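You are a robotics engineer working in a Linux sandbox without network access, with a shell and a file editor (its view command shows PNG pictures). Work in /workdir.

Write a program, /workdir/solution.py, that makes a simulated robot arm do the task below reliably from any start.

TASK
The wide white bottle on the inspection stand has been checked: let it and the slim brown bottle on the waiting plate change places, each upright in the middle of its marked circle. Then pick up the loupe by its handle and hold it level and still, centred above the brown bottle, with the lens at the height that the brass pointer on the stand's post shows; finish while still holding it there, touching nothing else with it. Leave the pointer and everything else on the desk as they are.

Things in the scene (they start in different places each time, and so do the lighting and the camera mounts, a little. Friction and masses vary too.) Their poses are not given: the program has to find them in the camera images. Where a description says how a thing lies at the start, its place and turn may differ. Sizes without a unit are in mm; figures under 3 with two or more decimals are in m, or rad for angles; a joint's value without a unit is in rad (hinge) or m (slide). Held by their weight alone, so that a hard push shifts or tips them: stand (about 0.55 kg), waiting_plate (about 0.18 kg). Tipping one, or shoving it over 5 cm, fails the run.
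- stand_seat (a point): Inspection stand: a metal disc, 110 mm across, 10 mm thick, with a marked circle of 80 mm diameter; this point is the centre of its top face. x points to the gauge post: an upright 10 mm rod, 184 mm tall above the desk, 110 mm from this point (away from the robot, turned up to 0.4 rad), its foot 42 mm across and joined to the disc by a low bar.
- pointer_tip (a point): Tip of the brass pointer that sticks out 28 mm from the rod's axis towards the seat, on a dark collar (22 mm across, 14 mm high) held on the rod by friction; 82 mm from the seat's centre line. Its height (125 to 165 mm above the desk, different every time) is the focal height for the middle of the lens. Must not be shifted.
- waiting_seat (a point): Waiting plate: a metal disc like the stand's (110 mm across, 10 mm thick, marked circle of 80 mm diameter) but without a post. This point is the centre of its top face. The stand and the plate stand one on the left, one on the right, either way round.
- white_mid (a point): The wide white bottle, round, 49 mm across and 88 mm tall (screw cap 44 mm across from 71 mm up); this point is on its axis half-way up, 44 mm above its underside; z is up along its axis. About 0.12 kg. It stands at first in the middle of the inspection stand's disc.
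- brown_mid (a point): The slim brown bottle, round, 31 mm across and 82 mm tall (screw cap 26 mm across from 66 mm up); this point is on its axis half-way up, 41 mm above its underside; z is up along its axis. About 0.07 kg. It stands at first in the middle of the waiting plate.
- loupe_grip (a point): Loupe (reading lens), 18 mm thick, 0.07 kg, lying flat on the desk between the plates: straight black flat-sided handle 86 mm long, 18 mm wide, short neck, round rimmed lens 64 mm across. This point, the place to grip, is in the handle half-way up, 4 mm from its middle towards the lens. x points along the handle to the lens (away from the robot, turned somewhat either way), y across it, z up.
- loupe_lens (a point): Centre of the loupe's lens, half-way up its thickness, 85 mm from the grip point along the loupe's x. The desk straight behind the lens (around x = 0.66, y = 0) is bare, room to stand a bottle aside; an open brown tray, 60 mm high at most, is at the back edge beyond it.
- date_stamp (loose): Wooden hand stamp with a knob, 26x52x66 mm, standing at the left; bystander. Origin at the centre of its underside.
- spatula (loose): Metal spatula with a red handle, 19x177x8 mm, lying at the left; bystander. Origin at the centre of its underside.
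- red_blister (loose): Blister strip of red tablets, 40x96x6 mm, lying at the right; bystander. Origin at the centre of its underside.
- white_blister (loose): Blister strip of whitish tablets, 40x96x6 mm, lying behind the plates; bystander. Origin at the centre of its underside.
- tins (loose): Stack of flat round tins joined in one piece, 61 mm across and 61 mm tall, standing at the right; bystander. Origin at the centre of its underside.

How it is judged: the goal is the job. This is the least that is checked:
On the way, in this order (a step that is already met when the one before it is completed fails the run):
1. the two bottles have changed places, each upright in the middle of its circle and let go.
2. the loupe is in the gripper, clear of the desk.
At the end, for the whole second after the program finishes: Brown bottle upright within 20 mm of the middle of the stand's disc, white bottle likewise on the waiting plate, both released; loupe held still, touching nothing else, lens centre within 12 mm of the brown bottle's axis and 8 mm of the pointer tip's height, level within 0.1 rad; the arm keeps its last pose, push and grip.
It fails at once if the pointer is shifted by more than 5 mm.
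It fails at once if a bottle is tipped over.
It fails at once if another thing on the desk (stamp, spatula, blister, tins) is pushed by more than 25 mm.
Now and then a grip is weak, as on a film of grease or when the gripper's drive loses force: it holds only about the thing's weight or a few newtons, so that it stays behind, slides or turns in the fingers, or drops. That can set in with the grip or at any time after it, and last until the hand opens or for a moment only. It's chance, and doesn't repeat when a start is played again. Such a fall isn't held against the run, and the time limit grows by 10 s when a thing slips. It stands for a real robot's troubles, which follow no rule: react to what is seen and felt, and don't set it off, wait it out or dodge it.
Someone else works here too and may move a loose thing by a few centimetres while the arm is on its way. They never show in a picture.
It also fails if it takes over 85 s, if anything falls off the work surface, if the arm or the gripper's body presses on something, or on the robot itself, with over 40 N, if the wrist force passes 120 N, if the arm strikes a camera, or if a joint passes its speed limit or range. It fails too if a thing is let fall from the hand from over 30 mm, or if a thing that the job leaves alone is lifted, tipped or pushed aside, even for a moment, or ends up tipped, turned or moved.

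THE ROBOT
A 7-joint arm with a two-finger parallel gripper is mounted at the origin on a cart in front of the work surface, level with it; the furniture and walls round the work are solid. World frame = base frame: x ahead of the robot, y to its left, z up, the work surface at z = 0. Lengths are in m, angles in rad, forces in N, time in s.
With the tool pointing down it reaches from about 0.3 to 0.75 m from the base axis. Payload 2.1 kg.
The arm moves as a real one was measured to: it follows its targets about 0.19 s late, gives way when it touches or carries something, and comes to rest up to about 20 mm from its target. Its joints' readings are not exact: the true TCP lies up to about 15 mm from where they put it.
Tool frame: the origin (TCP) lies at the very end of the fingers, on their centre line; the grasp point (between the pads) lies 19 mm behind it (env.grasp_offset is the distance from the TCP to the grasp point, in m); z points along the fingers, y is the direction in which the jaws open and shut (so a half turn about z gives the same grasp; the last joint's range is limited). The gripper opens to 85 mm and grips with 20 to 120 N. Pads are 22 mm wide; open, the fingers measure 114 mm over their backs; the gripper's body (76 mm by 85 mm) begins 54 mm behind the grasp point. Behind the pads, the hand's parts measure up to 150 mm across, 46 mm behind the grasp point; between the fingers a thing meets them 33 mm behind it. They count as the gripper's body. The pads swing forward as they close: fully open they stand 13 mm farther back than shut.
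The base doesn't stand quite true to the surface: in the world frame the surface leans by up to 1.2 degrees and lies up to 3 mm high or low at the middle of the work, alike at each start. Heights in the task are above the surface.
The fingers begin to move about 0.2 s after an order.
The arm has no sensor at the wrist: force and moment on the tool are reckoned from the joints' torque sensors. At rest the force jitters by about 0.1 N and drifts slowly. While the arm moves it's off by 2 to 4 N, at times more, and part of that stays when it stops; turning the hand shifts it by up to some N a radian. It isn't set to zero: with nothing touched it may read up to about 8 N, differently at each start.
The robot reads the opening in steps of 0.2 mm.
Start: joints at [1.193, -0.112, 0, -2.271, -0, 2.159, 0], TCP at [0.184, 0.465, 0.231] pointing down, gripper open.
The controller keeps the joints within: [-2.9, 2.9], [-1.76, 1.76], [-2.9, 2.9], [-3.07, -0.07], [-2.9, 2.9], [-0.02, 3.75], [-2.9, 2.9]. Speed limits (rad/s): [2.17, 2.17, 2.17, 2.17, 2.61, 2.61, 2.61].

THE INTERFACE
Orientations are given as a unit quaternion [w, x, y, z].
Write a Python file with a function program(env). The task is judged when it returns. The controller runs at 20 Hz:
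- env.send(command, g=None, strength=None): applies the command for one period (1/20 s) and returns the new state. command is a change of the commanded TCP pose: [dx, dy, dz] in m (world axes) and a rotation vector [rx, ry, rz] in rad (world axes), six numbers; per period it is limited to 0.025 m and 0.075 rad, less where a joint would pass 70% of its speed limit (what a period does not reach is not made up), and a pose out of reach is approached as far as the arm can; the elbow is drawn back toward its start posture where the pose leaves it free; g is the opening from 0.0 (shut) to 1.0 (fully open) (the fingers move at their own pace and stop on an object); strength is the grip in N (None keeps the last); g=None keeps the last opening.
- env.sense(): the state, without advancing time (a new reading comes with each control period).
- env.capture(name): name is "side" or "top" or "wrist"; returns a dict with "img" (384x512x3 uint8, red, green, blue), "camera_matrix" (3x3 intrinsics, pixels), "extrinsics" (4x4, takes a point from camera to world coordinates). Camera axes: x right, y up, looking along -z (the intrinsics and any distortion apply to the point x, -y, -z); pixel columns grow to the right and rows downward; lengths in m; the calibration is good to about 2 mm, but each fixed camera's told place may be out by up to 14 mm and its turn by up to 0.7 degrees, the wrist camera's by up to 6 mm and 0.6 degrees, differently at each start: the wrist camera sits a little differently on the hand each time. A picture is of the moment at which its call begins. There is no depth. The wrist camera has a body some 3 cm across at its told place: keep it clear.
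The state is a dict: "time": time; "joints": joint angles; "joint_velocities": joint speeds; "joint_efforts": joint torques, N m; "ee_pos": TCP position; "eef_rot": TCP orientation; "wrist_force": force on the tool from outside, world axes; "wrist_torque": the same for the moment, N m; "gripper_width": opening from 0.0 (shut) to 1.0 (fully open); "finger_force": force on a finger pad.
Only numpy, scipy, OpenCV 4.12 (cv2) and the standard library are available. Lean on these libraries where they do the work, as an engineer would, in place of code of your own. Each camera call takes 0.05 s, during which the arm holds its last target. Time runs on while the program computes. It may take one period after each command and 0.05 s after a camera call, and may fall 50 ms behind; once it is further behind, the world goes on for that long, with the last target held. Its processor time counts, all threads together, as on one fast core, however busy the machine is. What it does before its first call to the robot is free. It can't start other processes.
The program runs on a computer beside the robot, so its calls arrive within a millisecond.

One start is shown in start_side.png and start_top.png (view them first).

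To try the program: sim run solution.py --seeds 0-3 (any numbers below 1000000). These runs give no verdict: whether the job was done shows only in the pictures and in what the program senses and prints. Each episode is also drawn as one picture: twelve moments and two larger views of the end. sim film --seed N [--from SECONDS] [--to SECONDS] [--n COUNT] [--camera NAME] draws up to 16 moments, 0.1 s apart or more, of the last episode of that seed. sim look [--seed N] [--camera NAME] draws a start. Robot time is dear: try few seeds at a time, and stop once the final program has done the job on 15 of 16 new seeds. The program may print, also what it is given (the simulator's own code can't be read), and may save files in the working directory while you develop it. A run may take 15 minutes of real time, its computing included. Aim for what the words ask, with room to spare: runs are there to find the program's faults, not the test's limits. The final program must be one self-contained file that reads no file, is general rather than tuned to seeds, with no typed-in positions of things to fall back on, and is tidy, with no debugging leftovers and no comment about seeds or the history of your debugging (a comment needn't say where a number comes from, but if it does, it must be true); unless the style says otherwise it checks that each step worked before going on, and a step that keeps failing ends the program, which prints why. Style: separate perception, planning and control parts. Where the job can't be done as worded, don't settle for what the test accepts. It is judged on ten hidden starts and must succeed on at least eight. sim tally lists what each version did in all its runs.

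View /workdir/start_side.png

View /workdir/start_top.png

```bash
cd /workdir; ls -la; sim --help; sim run --help; sim look --help; sim film --help; nproc; python3 -c "import cv2,scipy,numpy;print(cv2.__version__,scipy.__version__,numpy.__version__)"
```

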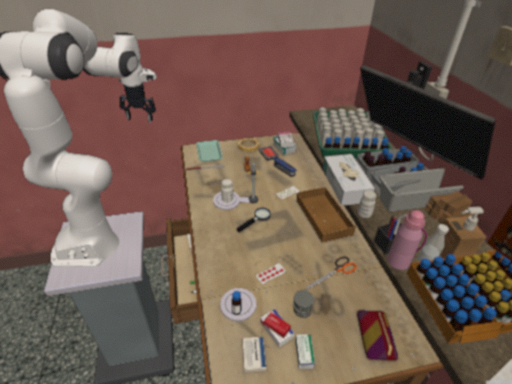

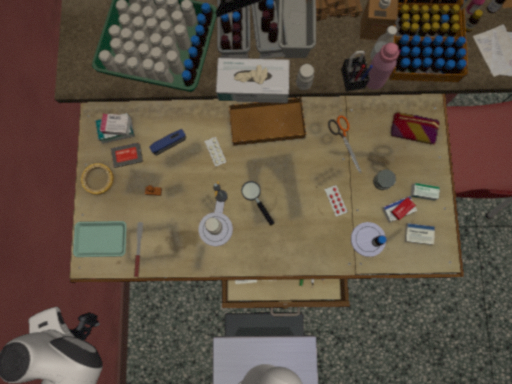

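```text
total 596
drwxr-xr-x  3 agent agent   4096 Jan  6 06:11 .
drwxr-xr-x 23 root  root    4096 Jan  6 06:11 ..
drwxr-xr-x  2 agent agent   4096 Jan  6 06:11 pics
-rw-r--r--  1 agent agent 297362 Jan  1  1970 start_side.png
-rw-r--r--  1 agent agent 296327 Jan  1  1970 start_top.png
usage: sim [-h] {run,look,film,tally} ...

positional arguments:
  {run,look,film,tally}

options:
  -h, --help            show this help message and exit
usage: sim run [-h] [--seeds SEEDS] [--film] program

positional arguments:
  program

options:
  -h, --help     show this help message and exit
  --seeds SEEDS
  --film
usage: sim look [-h] [--seed SEED] [--camera CAMERA]

options:
  -h, --help       show this help message and exit
  --seed SEED
  --camera CAMERA
usage: sim film [-h] [--seed SEED] [--from START] [--to STOP] [--n N]
                [--camera CAMERA]

options:
  -h, --help       show this help message and exit
  --seed SEED
  --from START
  --to STOP
  --n N
  --camera CAMERA
4
4.12.0 1.16.1 2.3.5
```

```bash
cd /workdir; python3 -c "
import cv2
a=cv2.imread('start_top.png');b=cv2.imread('start_side.png');print(a.shape)
cv2.imwrite('/tmp/a.png',cv2.resize(a[90:290,120:420],None,fx=4,fy=4,interpolation=cv2.INTER_CUBIC))
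cv2.imwrite('/tmp/b.png',cv2.resize(b[130:350,170:380],None,fx=4,fy=4,interpolation=cv2.INTER_CUBIC))
"; sim look --seed 1; sim look --seed 2 --camera wrist; sim tally; ls pics
```

View /tmp/a.png

View /tmp/b.png

```text
(384, 512, 3)
picture: /workdir/pics/look_1.png
picture: /workdir/pics/look_2.png
no runs yet
look_1.png
look_2.png
```

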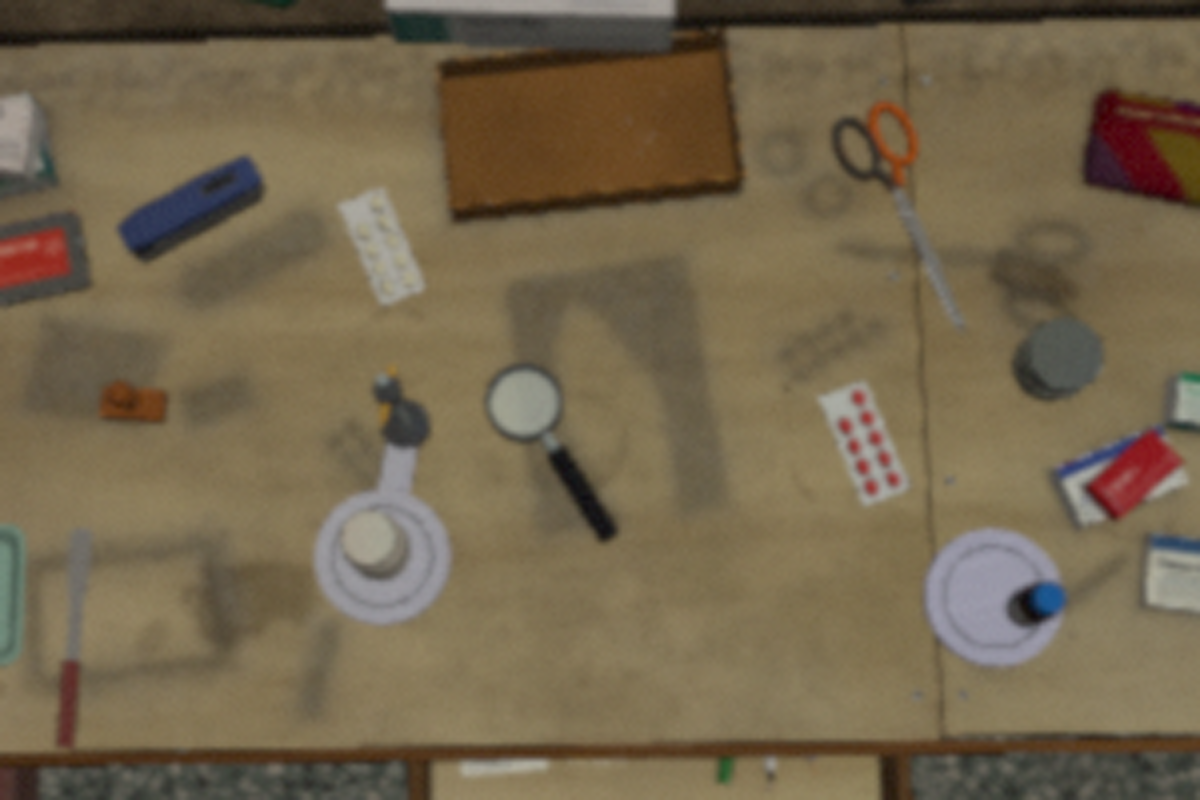

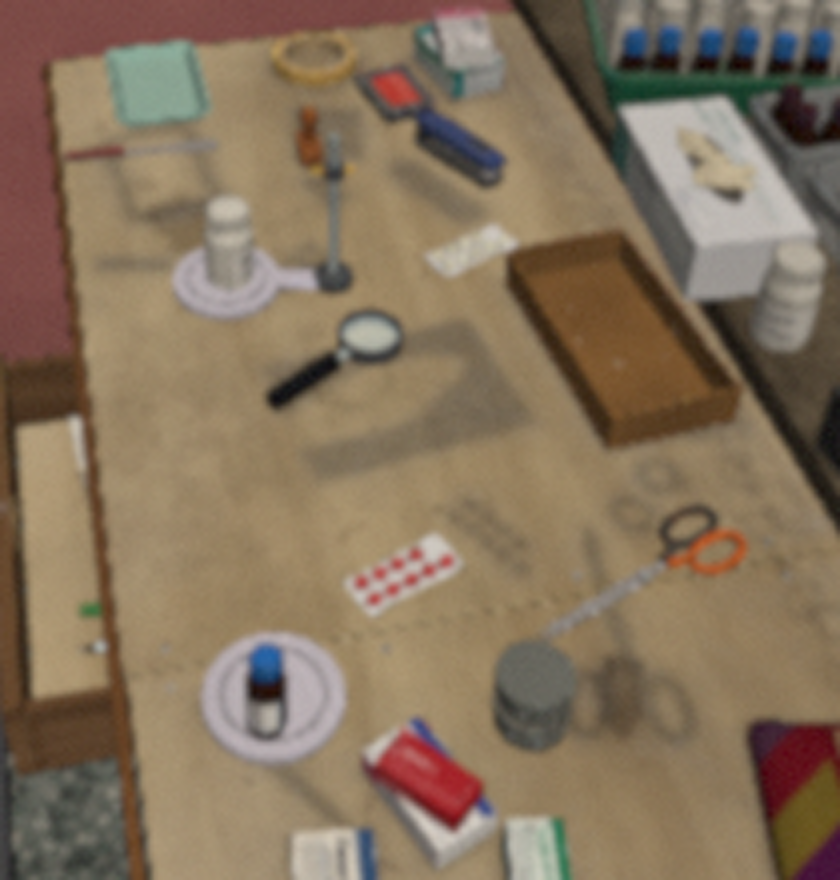

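View /workdir/pics/look_1.png

View /workdir/pics/look_2.png

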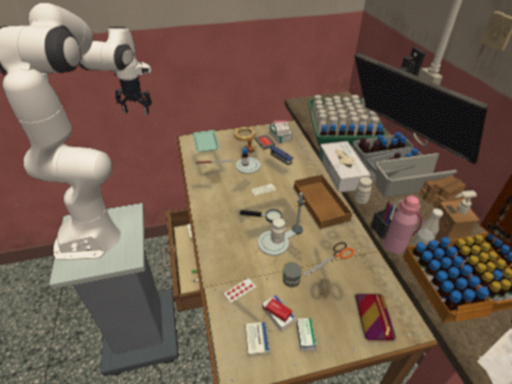

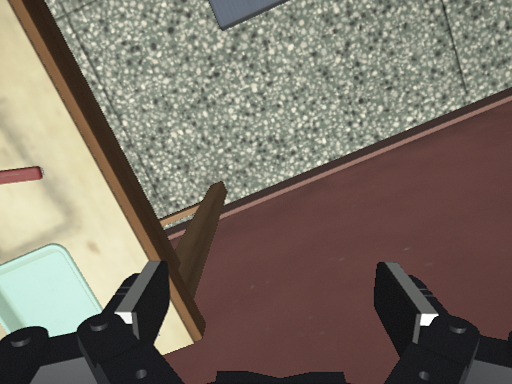

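```bash
cd /workdir; mkdir -p dev data; for s in 0 1 2 3 4 5 6 7 8 9 10 11; do sim look --seed $s --camera top >/dev/null; cp pics/look_$s.png data/top_$s.png; done
python3 -c "
import cv2,numpy as np
I=[cv2.resize(cv2.imread(f'data/top_{s}.png')[80:300,60:470],None,fx=1.5,fy=1.5,interpolation=cv2.INTER_CUBIC) for s in range(12)]
cv2.imwrite('/tmp/a.png',np.vstack([np.hstack(I[i*3:i*3+3]) for i in range(4)]))
"
cat > dev/probe.py <<'E'
import numpy as np, pickle
def program(env):
    np.set_printoptions(precision=4,suppress=True)
    print(env.sense(), env.grasp_offset, [a for a in dir(env) if a[0]!='_'])
    for n in ['side','top','wrist']:
        c=env.capture(n); print(n,{k:v for k,v in c.items() if k!='img'})
E
sim run dev/probe.py --seeds 0
```

View /tmp/a.png

```text
seed 0: ran (1.45 s)
  peaks (forces smoothed over 0.04 s; joint_speed as a share of its limit): {'wrist_N': 0.04, 'joint_speed': 0.0}
  printed:
    {'time': 0.0, 'joints': array([ 1.193 , -0.1045,  0.    , -2.2702, -0.    ,  2.1593,  0.    ]), 'joint_velocities': array([-0.0014, -0.0002, -0.0013, -0.0001,  0.0009,  0.0015,  0.0001]), 'joint_efforts': array([  0.9919, -29.5718,   0.8492,  23.4801,   0.9166,   1.9711,
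            -0.2709]), 'ee_pos': array([0.1843, 0.4643, 0.2281]), 'eef_rot': array([ 0.0018,  0.8273,  0.5617, -0.0026]), 'wrist_force': array([ 2.7583,  3.0789, -5.0154]), 'wrist_torque': array([ 0.3915, -0.6773, -0.2014]), 'finger_force': 0.0, 'gripper_width': 1.0005152224824356} 0.0187 ['Unreachable', 'capture', 'grasp_offset', 'send', 'sense']
    side {'camera_matrix': array([[355.2216,   0.    , 251.7488],
           [  0.    , 355.2216, 191.9739],
           [  0.    ,   0.    ,   1.    ]]), 'extrinsics': array([[ 0.9664,  0.1789, -0.1844,  0.3228],
           [-0.2561,  0.6112, -0.7489, -0.9696],
           [-0.0213,  0.771 ,  0.6364,  0.9455],
           [ 0.    ,  0.    ,  0.    ,  1.    ]])}
    top {'camera_matrix': array([[434.428 ,   0.    , 250.2151],
           [  0.    , 434.428 , 193.602 ],
           [  0.    ,   0.    ,   1.    ]]), 'extrinsics': array([[-0.0031,  0.9803, -0.1973,  0.3316],
           [-1.    , -0.0037, -0.0024,  0.0302],
           [-0.0031,  0.1973,  0.9803,  1.4068],
           [ 0.    ,  0.    ,  0.    ,  1.    ]])}
    wrist {'camera_matrix': array([[352.2751,   0.    , 258.2074],
           [  0.    , 352.2751, 192.2987],
           [  0.    ,   0.    ,   1.    ]]), 'extrinsics': array([[-0.9295, -0.3543, -0.1025,  0.1633],
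           [ 0.3688, -0.893 , -0.258 ,  0.3962],
           [-0.0001, -0.2776,  0.9607,  0.3713],
           [ 0.    ,  0.    ,  0.    ,  1.    ]])}
1 run
cp: cannot stat 'pics/look_0.png': No such file or directory
[ WARN:0@0.010] global loadsave.cpp:275 findDecoder imread_('data/top_0.png'): can't open/read file: check file path/integrity
Traceback (most recent call last):
  File "<string>", line 3, in <module>
    I=[cv2.resize(cv2.imread(f'data/top_{s}.png')[80:300,60:470],None,fx=1.5,fy=1.5,interpolation=cv2.INTER_CUBIC) for s in range(12)]
                  ~~~~~~~~~~~~~~~~~~~~~~~~~~~~~~~^^^^^^^^^^^^^^^
TypeError: 'NoneType' object is not subscriptable
```

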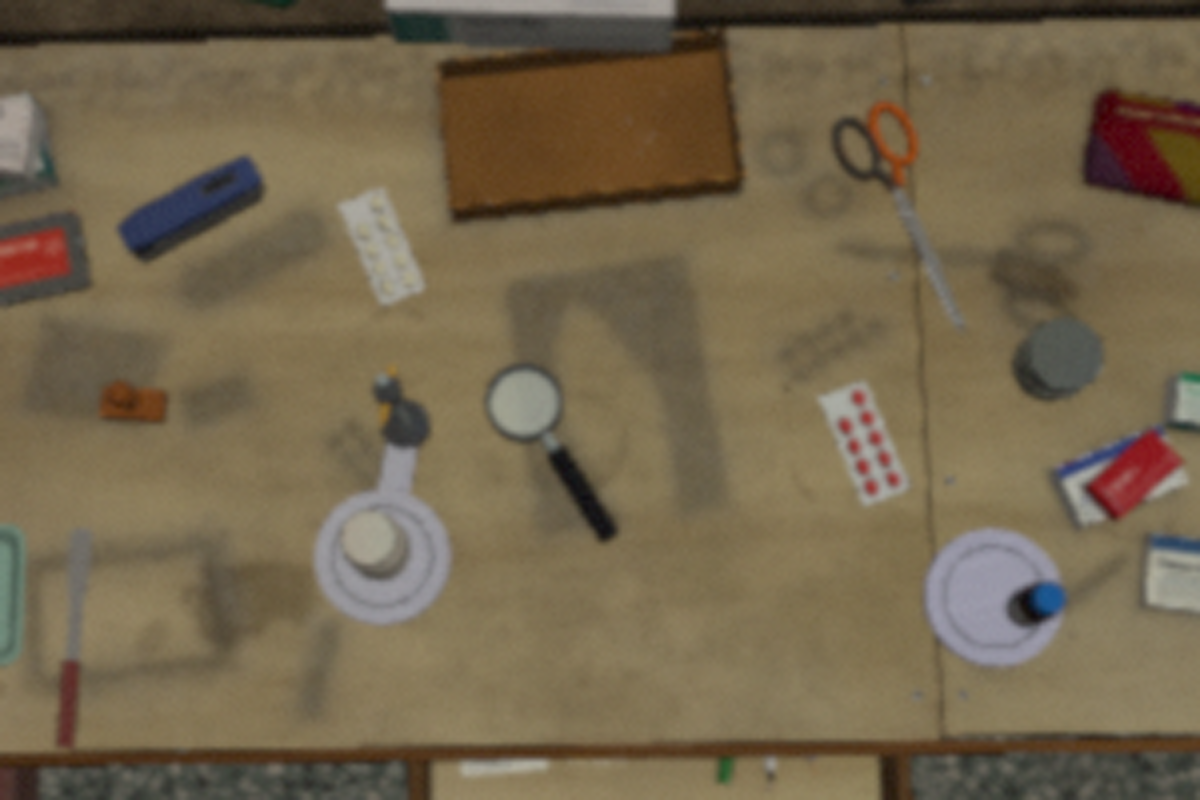

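```bash
cd /workdir; ls pics data; sim look --seed 0 --camera top;  python3 -c "
import cv2,numpy as np
I=[cv2.resize(cv2.imread(f'data/top_{s}.png')[80:300,60:470],None,fx=1.5,fy=1.5,interpolation=cv2.INTER_CUBIC) for s in list(range(1,12))+[1]]
cv2.imwrite('/tmp/a.png',np.vstack([np.hstack(I[i*3:i*3+3]) for i in range(4)]))
"
```

View /tmp/a.png

```text
data:
top_1.png
top_10.png
top_11.png
top_2.png
top_3.png
top_4.png
top_5.png
top_6.png
top_7.png
top_8.png
top_9.png

pics:
look_1.png
look_10.png
look_11.png
look_12.png
look_13.png
look_14.png
look_2.png
look_3.png
look_4.png
look_5.png
look_6.png
look_7.png
look_8.png
look_9.png
picture: /workdir/pics/look_15.png
```

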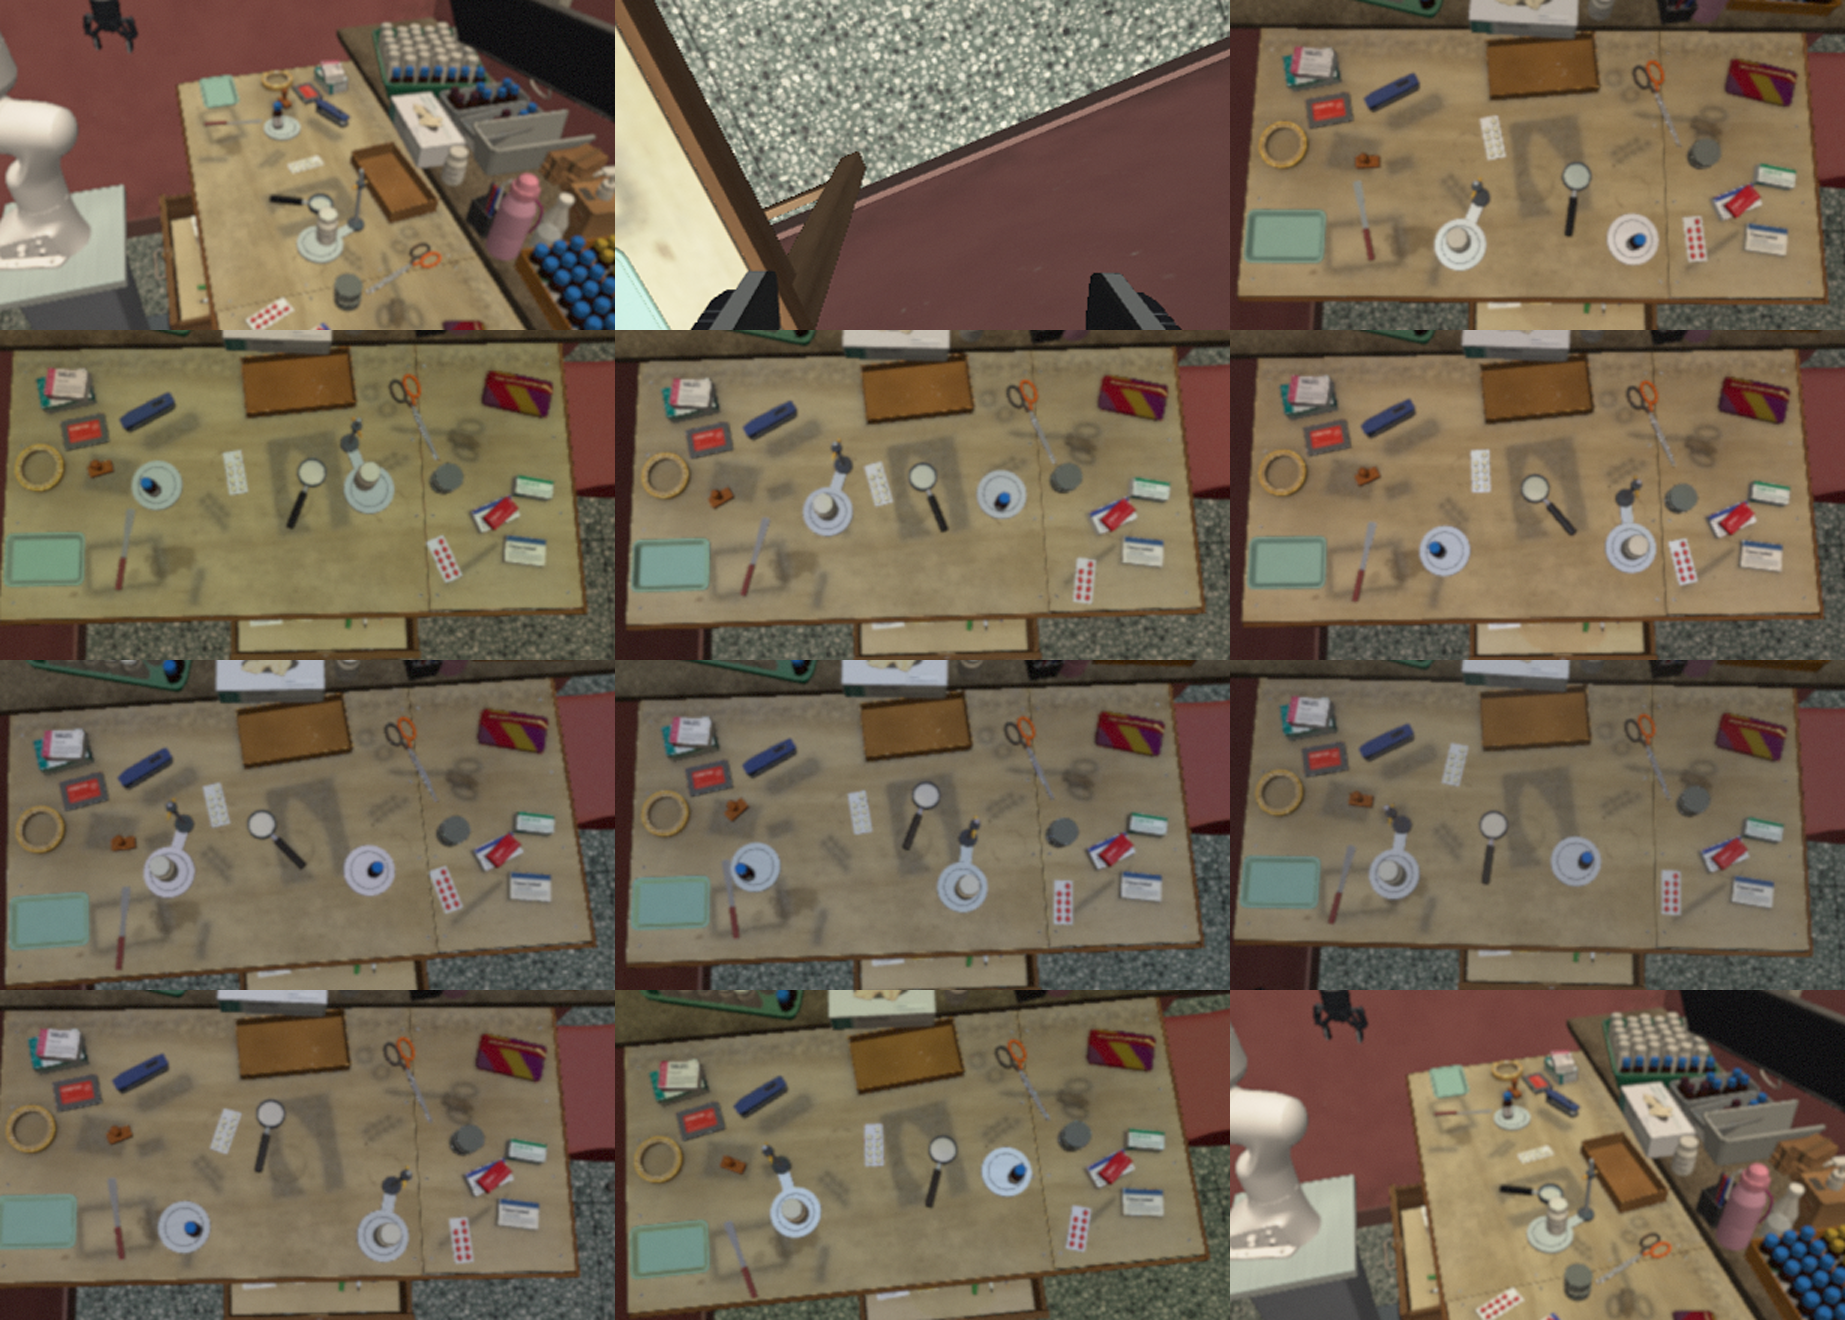

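```bash
cd /workdir; cat > dev/probe2.py <<'E'
import numpy as np, pickle, time
from scipy.spatial.transform import Rotation as Rot
def R_of(yaw,tilt=0): return Rot.from_euler('z',yaw)*Rot.from_euler('y',-tilt)*Rot.from_euler('x',np.pi)
def program(env):
    log=[];pics=[]
    s=env.sense(); p=s['ee_pos'].copy(); R=Rot.from_quat(s['eef_rot'],scalar_first=True)
    def cap(n):
        s=env.sense(); c=env.capture(n); c['name']=n; c['state']=s; pics.append(c)
    def go(p1,R1,T,wait=1.0,g=None):
        nonlocal p,R
        n=int(T*20); d=np.array(p1)-p; w=(R1*R.inv()).as_rotvec(); a0=0
        for i in range(1,n+1+int(wait*20)):
            u=min(1,i/n); a=u**3*(10-15*u+6*u*u)
            s=env.send(np.r_[d,w]*(a-a0),g=g); a0=a
            log.append((p+d*a,(Rot.from_rotvec(w*a)*R).as_quat(),s))
        p=np.array(p1);R=R1
    for n in ['top','side','wrist']: cap(n)
    go([0.42,0.17,0.26],R_of(0),2.0); cap('wrist')
    go([0.45,0.17,0.16],R_of(0),1.0); cap('wrist');cap('side');cap('top')
    go([0.38,0.17,0.20],R_of(0,0.5),1.2); cap('wrist')
    go([0.46,0.0,0.12],R_of(0),1.5); cap('wrist')
    go([0.56,0.0,0.12],R_of(0),1.0); cap('wrist')
    go([0.44,-0.3,0.16],R_of(0),1.8,g=0.5); cap('wrist')
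    go([0.44,-0.3,0.15],R_of(0),.3,g=0.); cap('wrist')
    pickle.dump((log,pics),open('data/probe2.pkl','wb'))
E
sim run dev/probe2.py --seeds 0
python3 -c "
import pickle,cv2,numpy as np
from scipy.spatial.transform import Rotation as Rot
np.set_printoptions(precision=4,suppress=True,linewidth=200)
log,pics=pickle.load(open('data/probe2.pkl','rb'))
I=[c['img'][...,::-1] for c in pics]
cv2.imwrite('/tmp/a.png',np.vstack([np.hstack(I[i*3:i*3+3]) for i in range(4)]))
for c in pics:
  if c['name']=='wrist':
    s=c['state'];T=np.eye(4);T[:3,:3]=Rot.from_quat(s['eef_rot'],scalar_first=True).as_matrix();T[:3,3]=s['ee_pos']
    M=np.linalg.inv(T)@c['extrinsics'];print(M[:3,3],Rot.from_matrix(M[:3,:3]).as_rotvec())
for p,q,s in log[::3]:
  print('%.2f'%s['time'],p,np.round((s['ee_pos']-p)*1e3,1),np.round((Rot.from_quat(s['eef_rot'],scalar_first=True)*Rot.from_quat(q).inv()).as_rotvec(),3),np.round(s['wrist_force'],1),round(s['gripper_width'],3),round(s['finger_force'],1))
"
```

View /tmp/a.png

```text
seed 0: ran (17.7 s)
  peaks (forces smoothed over 0.04 s; joint_speed as a share of its limit): {'wrist_N': 1.24, 'joint_speed': 0.4}
seed 0 drawn, picture: /workdir/pics/film_2_0.png
1 run
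[-0.072   0.0057 -0.1428] [ 2.067  -2.0671 -0.2992]
[-0.072   0.0056 -0.1428] [ 2.0669 -2.0672 -0.2993]
[-0.072   0.0056 -0.1428] [ 2.0669 -2.0671 -0.2993]
[-0.072   0.0056 -0.1428] [ 2.0669 -2.0672 -0.2992]
[-0.072   0.0056 -0.1428] [ 2.0669 -2.0672 -0.2993]
[-0.072   0.0056 -0.1428] [ 2.0669 -2.0671 -0.2993]
[-0.0721  0.0056 -0.1428] [ 2.0669 -2.0671 -0.2993]
[-0.0721  0.0056 -0.1428] [ 2.067  -2.0671 -0.2992]
0.20 [0.1843 0.4643 0.2281] [-0.   0.1  0. ] [ 0. -0.  0.] [ 2.5  2.9 -5.2] 1.001 0.0
0.35 [0.1863 0.4618 0.2283] [-2.   2.5 -0.3] [0.   0.   0.01] [ 2.6  2.7 -4.9] 1.001 0.0
0.50 [0.1938 0.4524 0.2294] [-8.2 11.4 -1.3] [-0.     0.     0.045] [ 1.8  2.7 -6.6] 1.001 0.0
0.65 [0.2087 0.4339 0.2314] [-15.7  26.   -4.1] [-0.001  0.002  0.098] [ 1.1  5.4 -4.2] 1.001 0.0
0.80 [0.2309 0.4062 0.2344] [-22.4  40.7  -8.4] [-0.004  0.007  0.144] [ 1.8  4.8 -6.6] 1.001 0.0
0.95 [0.2591 0.3709 0.2382] [-26.9  52.4 -10.6] [-0.002  0.009  0.182] [ 1.8  4.4 -6.1] 1.001 0.0
1.10 [0.2911 0.3309 0.2425] [-27.8  59.  -10.7] [0.002 0.004 0.209] [ 3.9  4.4 -6.6] 1.001 0.0
1.25 [0.3241 0.2898 0.247 ] [-27.   58.8  -9.7] [ 0.005 -0.     0.218] [ 5.   1.2 -4.5] 1.001 0.0
1.40 [0.3551 0.251  0.2512] [-24.6  53.3  -8.2] [ 0.007 -0.003  0.211] [ 5.7  3.7 -5.6] 1.001 0.0
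1.55 [0.3816 0.218  0.2548] [-20.6  44.3  -6.7] [ 0.009 -0.006  0.187] [ 7.2  1.6 -6.2] 1.001 0.0
1.70 [0.4014 0.1932 0.2575] [-16.3  32.6  -7.6] [ 0.012 -0.008  0.15 ] [ 6.5 -1.3 -5.4] 1.001 0.0
1.85 [0.4137 0.1778 0.2592] [-11.8  20.2  -7.7] [ 0.016 -0.011  0.106] [ 9.  -2.3 -6. ] 1.001 0.0
2.00 [0.4191 0.1711 0.2599] [-6.1  9.7 -4.9] [ 0.019 -0.015  0.063] [ 6.3 -1.1 -7.6] 1.001 0.0
2.15 [0.42 0.17 0.26] [-0.8  2.5 -3. ] [ 0.019 -0.018  0.032] [ 7.3 -0.5 -6.4] 1.001 0.0
2.30 [0.42 0.17 0.26] [ 1.4  0.  -3.2] [ 0.017 -0.018  0.022] [ 5.6 -0.1 -5.6] 1.001 0.0
2.45 [0.42 0.17 0.26] [ 1.6  0.1 -3.7] [ 0.012 -0.018  0.02 ] [ 6.8 -1.2 -6.3] 1.001 0.0
2.60 [0.42 0.17 0.26] [ 1.7  0.  -3.8] [ 0.008 -0.02   0.021] [ 8.2 -1.8 -6.4] 1.001 0.0
2.75 [0.42 0.17 0.26] [ 2.  -0.6 -3.7] [ 0.005 -0.021  0.02 ] [ 7.3 -2.4 -6.3] 1.001 0.0
2.90 [0.42 0.17 0.26] [ 2.3 -1.3 -3.5] [ 0.002 -0.022  0.019] [ 8.2 -2.1 -5.8] 1.001 0.0
3.05 [0.42 0.17 0.26] [ 2.5 -1.7 -3.5] [ 0.    -0.024  0.018] [ 9.6 -1.  -6.5] 1.001 0.0
3.25 [0.42   0.17   0.2599] [ 2.4 -1.8 -3.3] [-0.001 -0.024  0.015] [ 9.6 -1.9 -5.9] 1.001 0.0
3.40 [0.4217 0.17   0.2542] [ 0.7 -1.8  2.2] [-0.002 -0.024  0.014] [ 8.  -1.7 -5.3] 1.001 0.0
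3.55 [0.4271 0.17   0.2365] [-4.9 -2.4 17.5] [-0.004 -0.019  0.011] [ 6.4 -0.8 -5.4] 1.001 0.0
3.70 [0.435 0.17  0.21 ] [-10.7  -3.2  34.4] [-0.009 -0.01   0.005] [ 7.7 -2.2 -4.5] 1.001 0.0
3.85 [0.4429 0.17   0.1835] [-10.3  -2.3  39.4] [-0.009 -0.012 -0.004] [ 6.8 -3.5 -3. ] 1.001 0.0
4.00 [0.4483 0.17   0.1658] [-7.8 -2.3 28.2] [-0.012 -0.009 -0.007] [ 7.4 -0.7 -5.8] 1.001 0.0
4.15 [0.45   0.17   0.1601] [-3.7 -3.   9.6] [-0.018 -0.002 -0.007] [ 7.8 -0.  -5.8] 1.001 0.0
4.30 [0.45 0.17 0.16] [-1.9 -3.7 -2.9] [-0.022  0.004 -0.008] [ 9.  -2.3 -8.4] 1.001 0.0
4.45 [0.45 0.17 0.16] [-1.8 -3.6 -4.4] [-0.022  0.005 -0.008] [ 7.3 -2.8 -6.9] 1.001 0.0
4.60 [0.45 0.17 0.16] [-1.8 -3.3 -4.3] [-0.022  0.005 -0.008] [ 7.4 -3.  -5.5] 1.001 0.0
4.75 [0.45 0.17 0.16] [-1.8 -3.3 -4.3] [-0.022  0.005 -0.008] [ 7.1 -3.2 -5.4] 1.001 0.0
4.90 [0.45 0.17 0.16] [-1.8 -3.4 -4.2] [-0.022  0.005 -0.008] [ 6.9 -3.  -5.7] 1.001 0.0
5.05 [0.45 0.17 0.16] [-1.8 -3.3 -4.2] [-0.022  0.005 -0.008] [ 6.8 -3.  -5.7] 1.001 0.0
5.20 [0.45 0.17 0.16] [-1.8 -3.3 -4.2] [-0.022  0.005 -0.008] [ 6.4 -3.3 -5.6] 1.001 0.0
5.50 [0.4489 0.17   0.1606] [-0.6 -3.3 -4.8] [-0.022  0.013 -0.008] [ 6.7 -3.5 -5.8] 1.001 0.0
5.65 [0.4428 0.17   0.1641] [ 6.9 -2.1 -7.8] [-0.019  0.05  -0.007] [ 6.7 -3.4 -5.7] 1.001 0.0
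5.80 [0.4307 0.17   0.171 ] [ 21.2   2.1 -13.2] [-0.009  0.106  0.002] [ 7.5 -1.9 -6.8] 1.001 0.0
5.95 [0.415 0.17  0.18 ] [ 33.    4.4 -18.8] [-0.01   0.147  0.008] [10.4 -2.3 -6.2] 1.001 0.0
6.10 [0.3993 0.17   0.189 ] [ 35.7   7.8 -19.6] [-0.011  0.158  0.009] [ 8.7 -0.8 -4.3] 1.001 0.0
6.25 [0.3872 0.17   0.1959] [ 28.8  11.  -15.3] [-0.007  0.136  0.011] [ 8.1 -0.7 -3.3] 1.001 0.0
6.40 [0.3811 0.17   0.1994] [16.2 10.8 -9.8] [-0.004  0.092  0.013] [ 7.1 -2.  -2.6] 1.001 0.0
6.55 [0.38 0.17 0.2 ] [ 4.7  7.1 -5.3] [-0.005  0.047  0.013] [ 5.9 -1.6 -2.8] 1.001 0.0
6.70 [0.38 0.17 0.2 ] [-0.3  3.2 -2.7] [-0.007  0.026  0.012] [ 8.8 -0.3 -3.6] 1.001 0.0
6.85 [0.38 0.17 0.2 ] [-0.6  1.8 -1.8] [-0.006  0.022  0.01 ] [ 6.8 -0.8 -4.1] 1.001 0.0
7.00 [0.38 0.17 0.2 ] [-0.3  1.5 -1.7] [-0.006  0.022  0.01 ] [ 6.  -0.5 -3. ] 1.001 0.0
7.15 [0.38 0.17 0.2 ] [-0.3  1.5 -1.7] [-0.006  0.022  0.01 ] [ 6.  -0.8 -3.2] 1.001 0.0
7.30 [0.38 0.17 0.2 ] [-0.4  1.5 -1.8] [-0.006  0.022  0.01 ] [ 6.3 -0.7 -3.2] 1.001 0.0
7.45 [0.38 0.17 0.2 ] [-0.3  1.5 -1.7] [-0.006  0.022  0.01 ] [ 6.4 -0.9 -3.2] 1.001 0.0
7.65 [0.38   0.1699 0.2   ] [-0.4  1.6 -1.7] [-0.006  0.022  0.01 ] [ 6.5 -0.8 -3.2] 1.001 0.0
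7.80 [0.3815 0.1667 0.1985] [-1.9  4.7 -0.2] [-0.006  0.012  0.01 ] [ 6.7 -0.5 -3.3] 1.001 0.0
7.95 [0.3869 0.1553 0.1931] [-6.6 14.7  5.2] [-0.004 -0.021  0.005] [ 5.9 -1.  -2.3] 1.001 0.0
8.10 [0.3968 0.1343 0.1832] [-13.2  26.1  12.7] [ 0.001 -0.069 -0.004] [ 7.5  0.1 -2.2] 1.001 0.0
8.25 [0.4101 0.106  0.1699] [-19.1  31.4  17.9] [ 0.002 -0.115 -0.003] [ 5.9 -1.7 -1.8] 1.001 0.0
8.40 [0.425  0.0744 0.155 ] [-23.1  32.6  21.6] [ 0.005 -0.138 -0.005] [ 6.2 -0.6 -2.5] 1.001 0.0
8.55 [0.4391 0.0445 0.1409] [-24.1  31.3  23.1] [ 0.009 -0.137 -0.006] [ 6.6 -1.3 -3. ] 1.001 0.0
8.70 [0.4503 0.0207 0.1297] [-21.5  25.   20.8] [ 0.009 -0.119 -0.007] [ 7.2 -1.6 -2.7] 1.001 0.0
8.85 [0.4572 0.006  0.1228] [-15.5  16.4  14.6] [ 0.006 -0.089 -0.007] [ 7.7 -2.1 -4.4] 1.001 0.0
9.00 [0.4598 0.0005 0.1202] [-7.6  7.3  6.2] [-0.002 -0.055 -0.007] [ 6.6 -3.  -4.6] 1.001 0.0
9.15 [0.46 0.   0.12] [-1.3 -0.3 -1.1] [-0.01  -0.03  -0.007] [ 8.7 -0.7 -4.9] 1.001 0.0
9.30 [0.46 0.   0.12] [ 0.9 -2.6 -3.8] [-0.014 -0.022 -0.008] [ 8.2 -2.2 -4.2] 1.001 0.0
9.45 [0.46 0.   0.12] [ 1.1 -1.7 -3.7] [-0.014 -0.022 -0.007] [ 6.9 -2.3 -5.7] 1.001 0.0
9.60 [0.46 0.   0.12] [ 1.1 -1.5 -3.6] [-0.014 -0.022 -0.007] [ 7.6 -3.3 -6. ] 1.001 0.0
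9.75 [0.46 0.   0.12] [ 1.1 -1.5 -3.5] [-0.014 -0.022 -0.007] [ 7.6 -4.3 -6. ] 1.001 0.0
9.90 [0.46 0.   0.12] [ 1.1 -1.6 -3.5] [-0.014 -0.022 -0.007] [ 7.7 -4.1 -5.1] 1.001 0.0
10.05 [0.46 0.   0.12] [ 1.1 -1.6 -3.4] [-0.014 -0.022 -0.007] [ 7.3 -4.2 -5.1] 1.001 0.0
10.25 [0.4609 0.     0.12  ] [ 0.3 -1.6 -3.3] [-0.014 -0.022 -0.007] [ 7.9 -4.  -4.8] 1.001 0.0
10.40 [0.4704 0.     0.12  ] [-8.8 -1.5 -3. ] [-0.013 -0.022 -0.007] [ 7.7 -2.4 -5.3] 1.001 0.0
10.55 [0.4917 0.     0.12  ] [-25.   -1.1  -0.6] [-0.011 -0.025 -0.007] [ 5.9 -1.9 -4.9] 1.001 0.0
10.70 [0.5193 0.     0.12  ] [-36.9  -1.1   3. ] [-0.009 -0.03  -0.008] [ 6.4 -2.1 -3.5] 1.001 0.0
10.85 [0.5437 0.     0.12  ] [-36.6  -1.4   5.5] [-0.009 -0.032 -0.008] [ 6.4 -1.6 -5.5] 1.001 0.0
11.00 [0.5573 0.     0.12  ] [-24.4  -1.7   4.6] [-0.012 -0.031 -0.008] [ 7.1 -1.9 -6.7] 1.001 0.0
11.15 [0.56 0.   0.12] [-8.4 -2.   0.9] [-0.016 -0.028 -0.008] [ 7.7 -2.5 -6.8] 1.001 0.0
11.30 [0.56 0.   0.12] [-0.5 -2.3 -2.8] [-0.018 -0.024 -0.008] [ 6.4 -2.1 -5.5] 1.001 0.0
11.45 [0.56 0.   0.12] [ 0.8 -2.1 -3.9] [-0.017 -0.022 -0.008] [ 6.9 -2.1 -5.9] 1.001 0.0
11.60 [0.56 0.   0.12] [ 1.1 -1.9 -3.6] [-0.016 -0.022 -0.008] [ 7.  -1.6 -5.2] 1.001 0.0
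11.75 [0.56 0.   0.12] [ 1.2 -1.6 -3.6] [-0.014 -0.022 -0.008] [ 7.8 -2.6 -5.3] 1.001 0.0
11.90 [0.56 0.   0.12] [ 1.2 -1.4 -3.7] [-0.013 -0.022 -0.008] [ 9.2 -2.6 -6.1] 1.001 0.0
12.05 [0.56 0.   0.12] [ 1.1 -1.1 -3.8] [-0.012 -0.022 -0.008] [ 8.5 -3.  -6.7] 1.001 0.0
12.25 [ 0.56   -0.0001  0.12  ] [ 1.2 -0.8 -3.8] [-0.01  -0.022 -0.008] [ 8.1 -2.1 -6. ] 1.001 0.0
12.40 [ 0.5586 -0.0035  0.1205] [ 2.6  2.7 -4.3] [-0.009 -0.022 -0.009] [ 6.9 -1.8 -5.8] 1.001 0.0
12.55 [ 0.5536 -0.0161  0.1221] [ 7.5 13.3 -6.1] [-0.009 -0.021 -0.01 ] [ 8.6 -0.9 -4.8] 0.776 0.0
12.70 [ 0.5438 -0.0405  0.1254] [16.6 27.9 -9.5] [-0.009 -0.019 -0.01 ] [ 8.7 -0.2 -5.6] 0.517 0.0
12.85 [ 0.5297 -0.0758  0.1301] [ 27.6  41.4 -13.5] [-0.009 -0.016 -0.008] [ 8.1 -0.1 -4.9] 0.499 0.0
13.00 [ 0.5124 -0.119   0.1359] [ 34.7  48.6 -16.1] [-0.011 -0.013 -0.008] [10.4  0.8 -4.1] 0.499 0.0
13.15 [ 0.4938 -0.1656  0.1421] [ 36.5  49.3 -16.1] [-0.013 -0.011 -0.009] [10.1  0.6 -6.5] 0.499 0.0
13.30 [ 0.4758 -0.2105  0.1481] [ 33.9  45.1 -14.2] [-0.013 -0.011 -0.01 ] [ 8.  -1.8 -6. ] 0.499 0.0
13.45 [ 0.4605 -0.2488  0.1532] [ 28.2  36.8 -11.7] [-0.014 -0.01  -0.011] [ 8.  -2.  -4.4] 0.499 0.0
13.60 [ 0.4492 -0.2771  0.1569] [ 19.8  25.9 -10.1] [-0.015 -0.011 -0.012] [ 8.1 -2.7 -5.1] 0.499 0.0
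13.75 [ 0.4426 -0.2935  0.1591] [10.3 14.4 -9.7] [-0.016 -0.01  -0.012] [ 9.3 -1.8 -6.3] 0.499 0.0
13.90 [ 0.4402 -0.2995  0.1599] [ 3.8  3.8 -8.1] [-0.016 -0.01  -0.012] [ 5.8 -1.5 -6.1] 0.499 0.0
14.05 [ 0.44 -0.3   0.16] [ 1.  -2.7 -6.3] [-0.017 -0.01  -0.012] [ 8.2 -1.  -5.8] 0.499 0.0
14.20 [ 0.44 -0.3   0.16] [ 1.2 -3.1 -5.9] [-0.016 -0.011 -0.012] [ 7.3 -2.2 -5.8] 0.499 0.0
14.35 [ 0.44 -0.3   0.16] [ 2.1 -1.5 -6.1] [-0.015 -0.011 -0.009] [ 8.1 -2.3 -6.3] 0.499 0.0
14.50 [ 0.44 -0.3   0.16] [ 2.4 -1.1 -6.2] [-0.014 -0.012 -0.008] [ 7.9 -3.5 -5.2] 0.499 0.0
14.65 [ 0.44 -0.3   0.16] [ 2.3 -1.1 -6.3] [-0.013 -0.012 -0.009] [ 7.9 -3.9 -6.6] 0.499 0.0
14.80 [ 0.44 -0.3   0.16] [ 2.3 -1.1 -6.4] [-0.012 -0.012 -0.009] [ 8.  -3.5 -6.5] 0.499 0.0
14.95 [ 0.44 -0.3   0.16] [ 2.4 -1.  -6.4] [-0.012 -0.013 -0.009] [ 8.2 -3.3 -6.4] 0.499 0.0
15.15 [ 0.44   -0.3     0.1579] [ 2.6 -0.8 -4.4] [-0.011 -0.013 -0.009] [ 6.7 -3.6 -5.6] 0.499 0.0
15.30 [ 0.44   -0.3     0.1504] [ 2.7 -0.7  3.1] [-0.01  -0.014 -0.009] [ 7.7 -4.2 -5.3] 0.43 0.0
15.45 [ 0.44 -0.3   0.15] [ 2.2 -0.4  1.9] [-0.008 -0.012 -0.009] [ 7.5 -2.  -5.7] 0.169 0.0
15.60 [ 0.44 -0.3   0.15] [ 1.6  0.1 -0.3] [-0.006 -0.008 -0.009] [ 8.9 -3.4 -5.4] 0.0 0.0
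15.75 [ 0.44 -0.3   0.15] [ 1.5  0.3 -1. ] [-0.005 -0.007 -0.009] [10.8 -1.6 -5.3] 0.0 0.0
15.90 [ 0.44 -0.3   0.15] [ 1.5  0.4 -1.1] [-0.004 -0.008 -0.009] [ 9.2 -1.1 -5.5] 0.0 0.0
16.05 [ 0.44 -0.3   0.15] [ 1.6  0.5 -1.1] [-0.003 -0.008 -0.009] [ 8.9 -1.  -5.3] 0.0 0.0
16.20 [ 0.44 -0.3   0.15] [ 1.6  0.6 -1.2] [-0.003 -0.008 -0.009] [ 9.  -1.3 -5.5] 0.0 0.0
16.35 [ 0.44 -0.3   0.15] [ 1.7  0.7 -1.2] [-0.002 -0.009 -0.009] [ 7.4 -1.6 -4.4] 0.0 0.0
```

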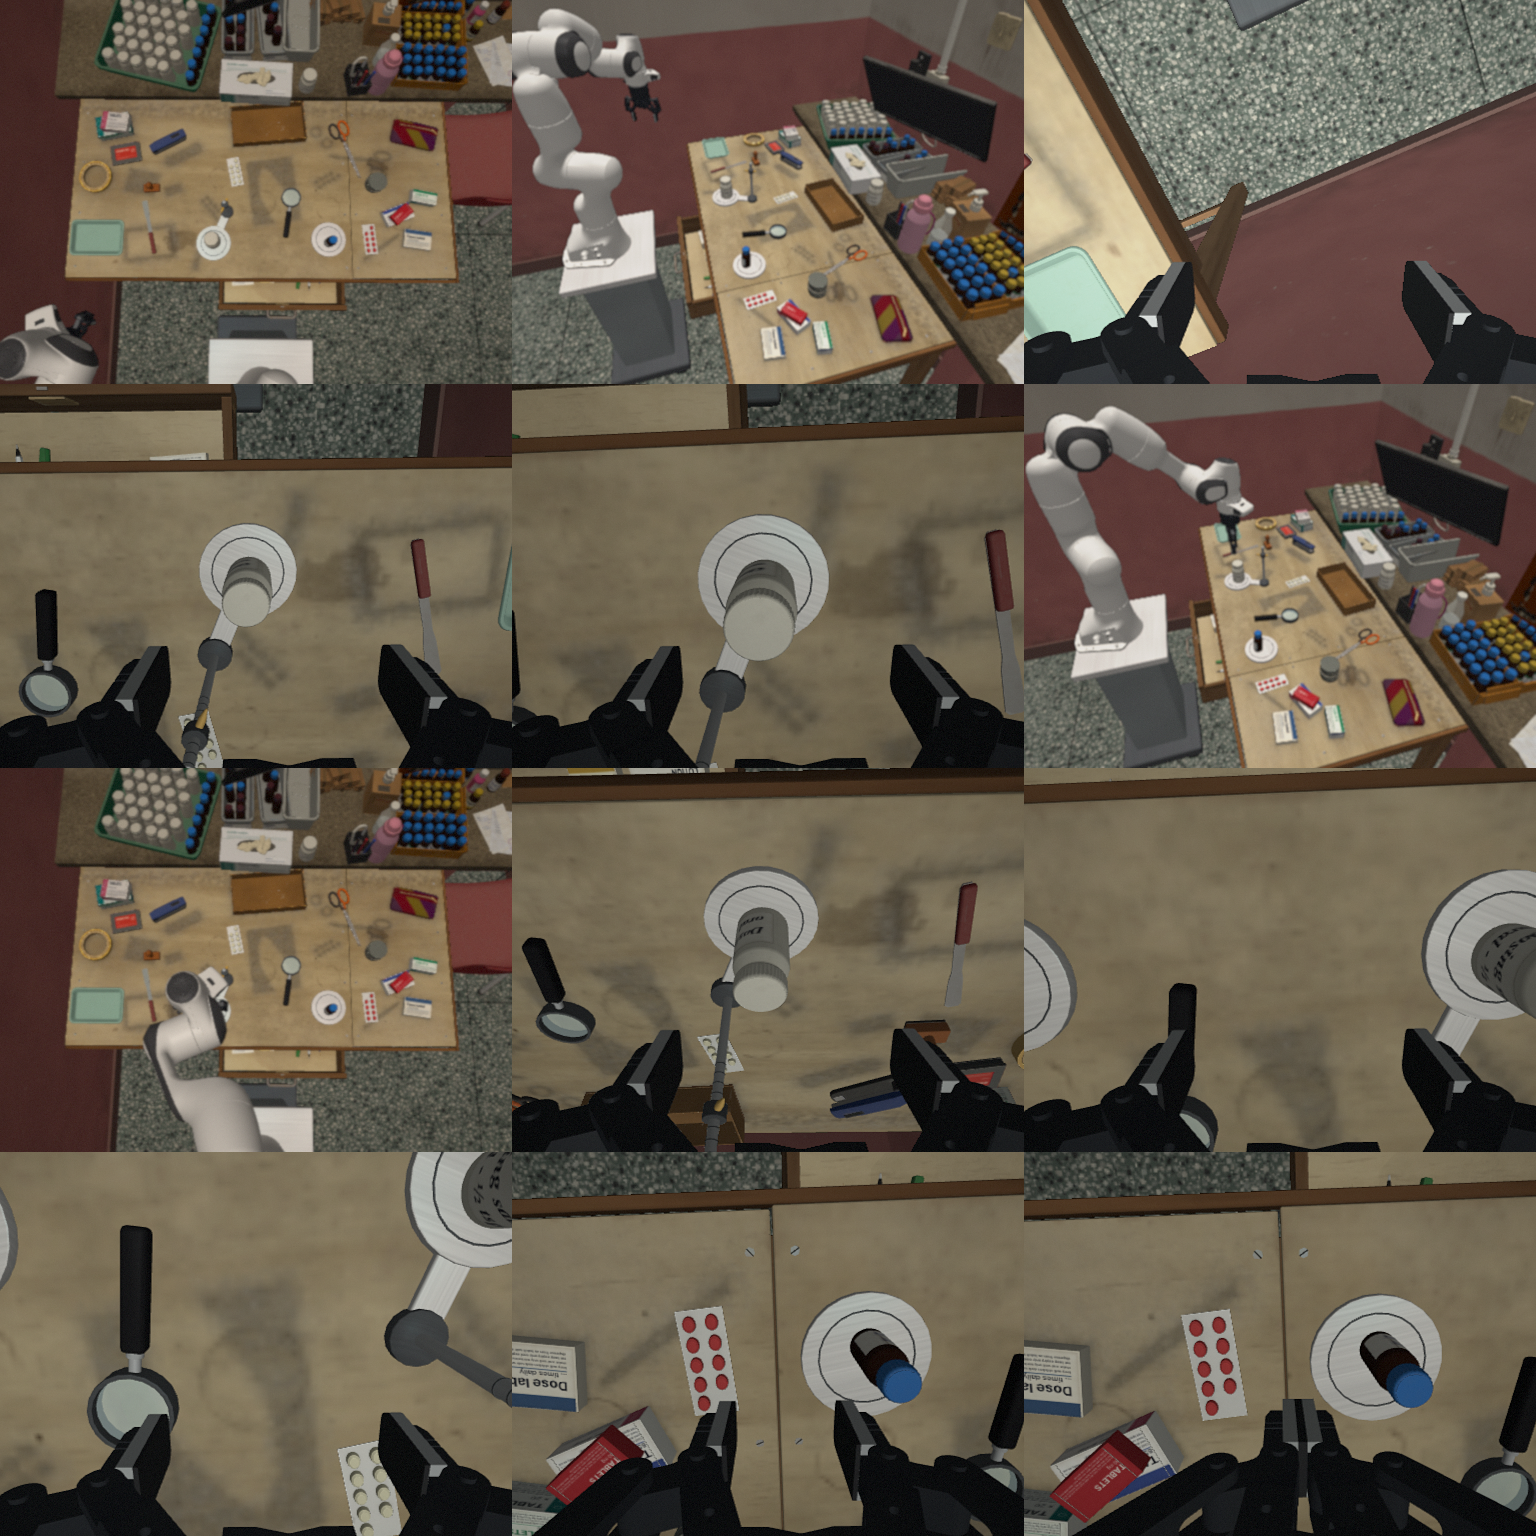

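```bash
cd /workdir; python3 -c "
import pickle,cv2,numpy as np
log,pics=pickle.load(open('data/probe2.pkl','rb'))
I=[c['img'][...,::-1] for c in pics]
def z(i,x,y,w=128,h=160): return cv2.resize(cv2.convertScaleAbs(I[i][y:y+h,x:x+w],alpha=1.4),(512,640),interpolation=cv2.INTER_CUBIC)
cv2.imwrite('/tmp/a.png',np.vstack([np.hstack([z(4,185,125),z(7,185,95),z(7,140,224),z(3,130,224)]),np.hstack([z(9,70,150),z(10,300,120),z(11,210,224),z(4,350,224)])]))
"
```

View /tmp/a.png

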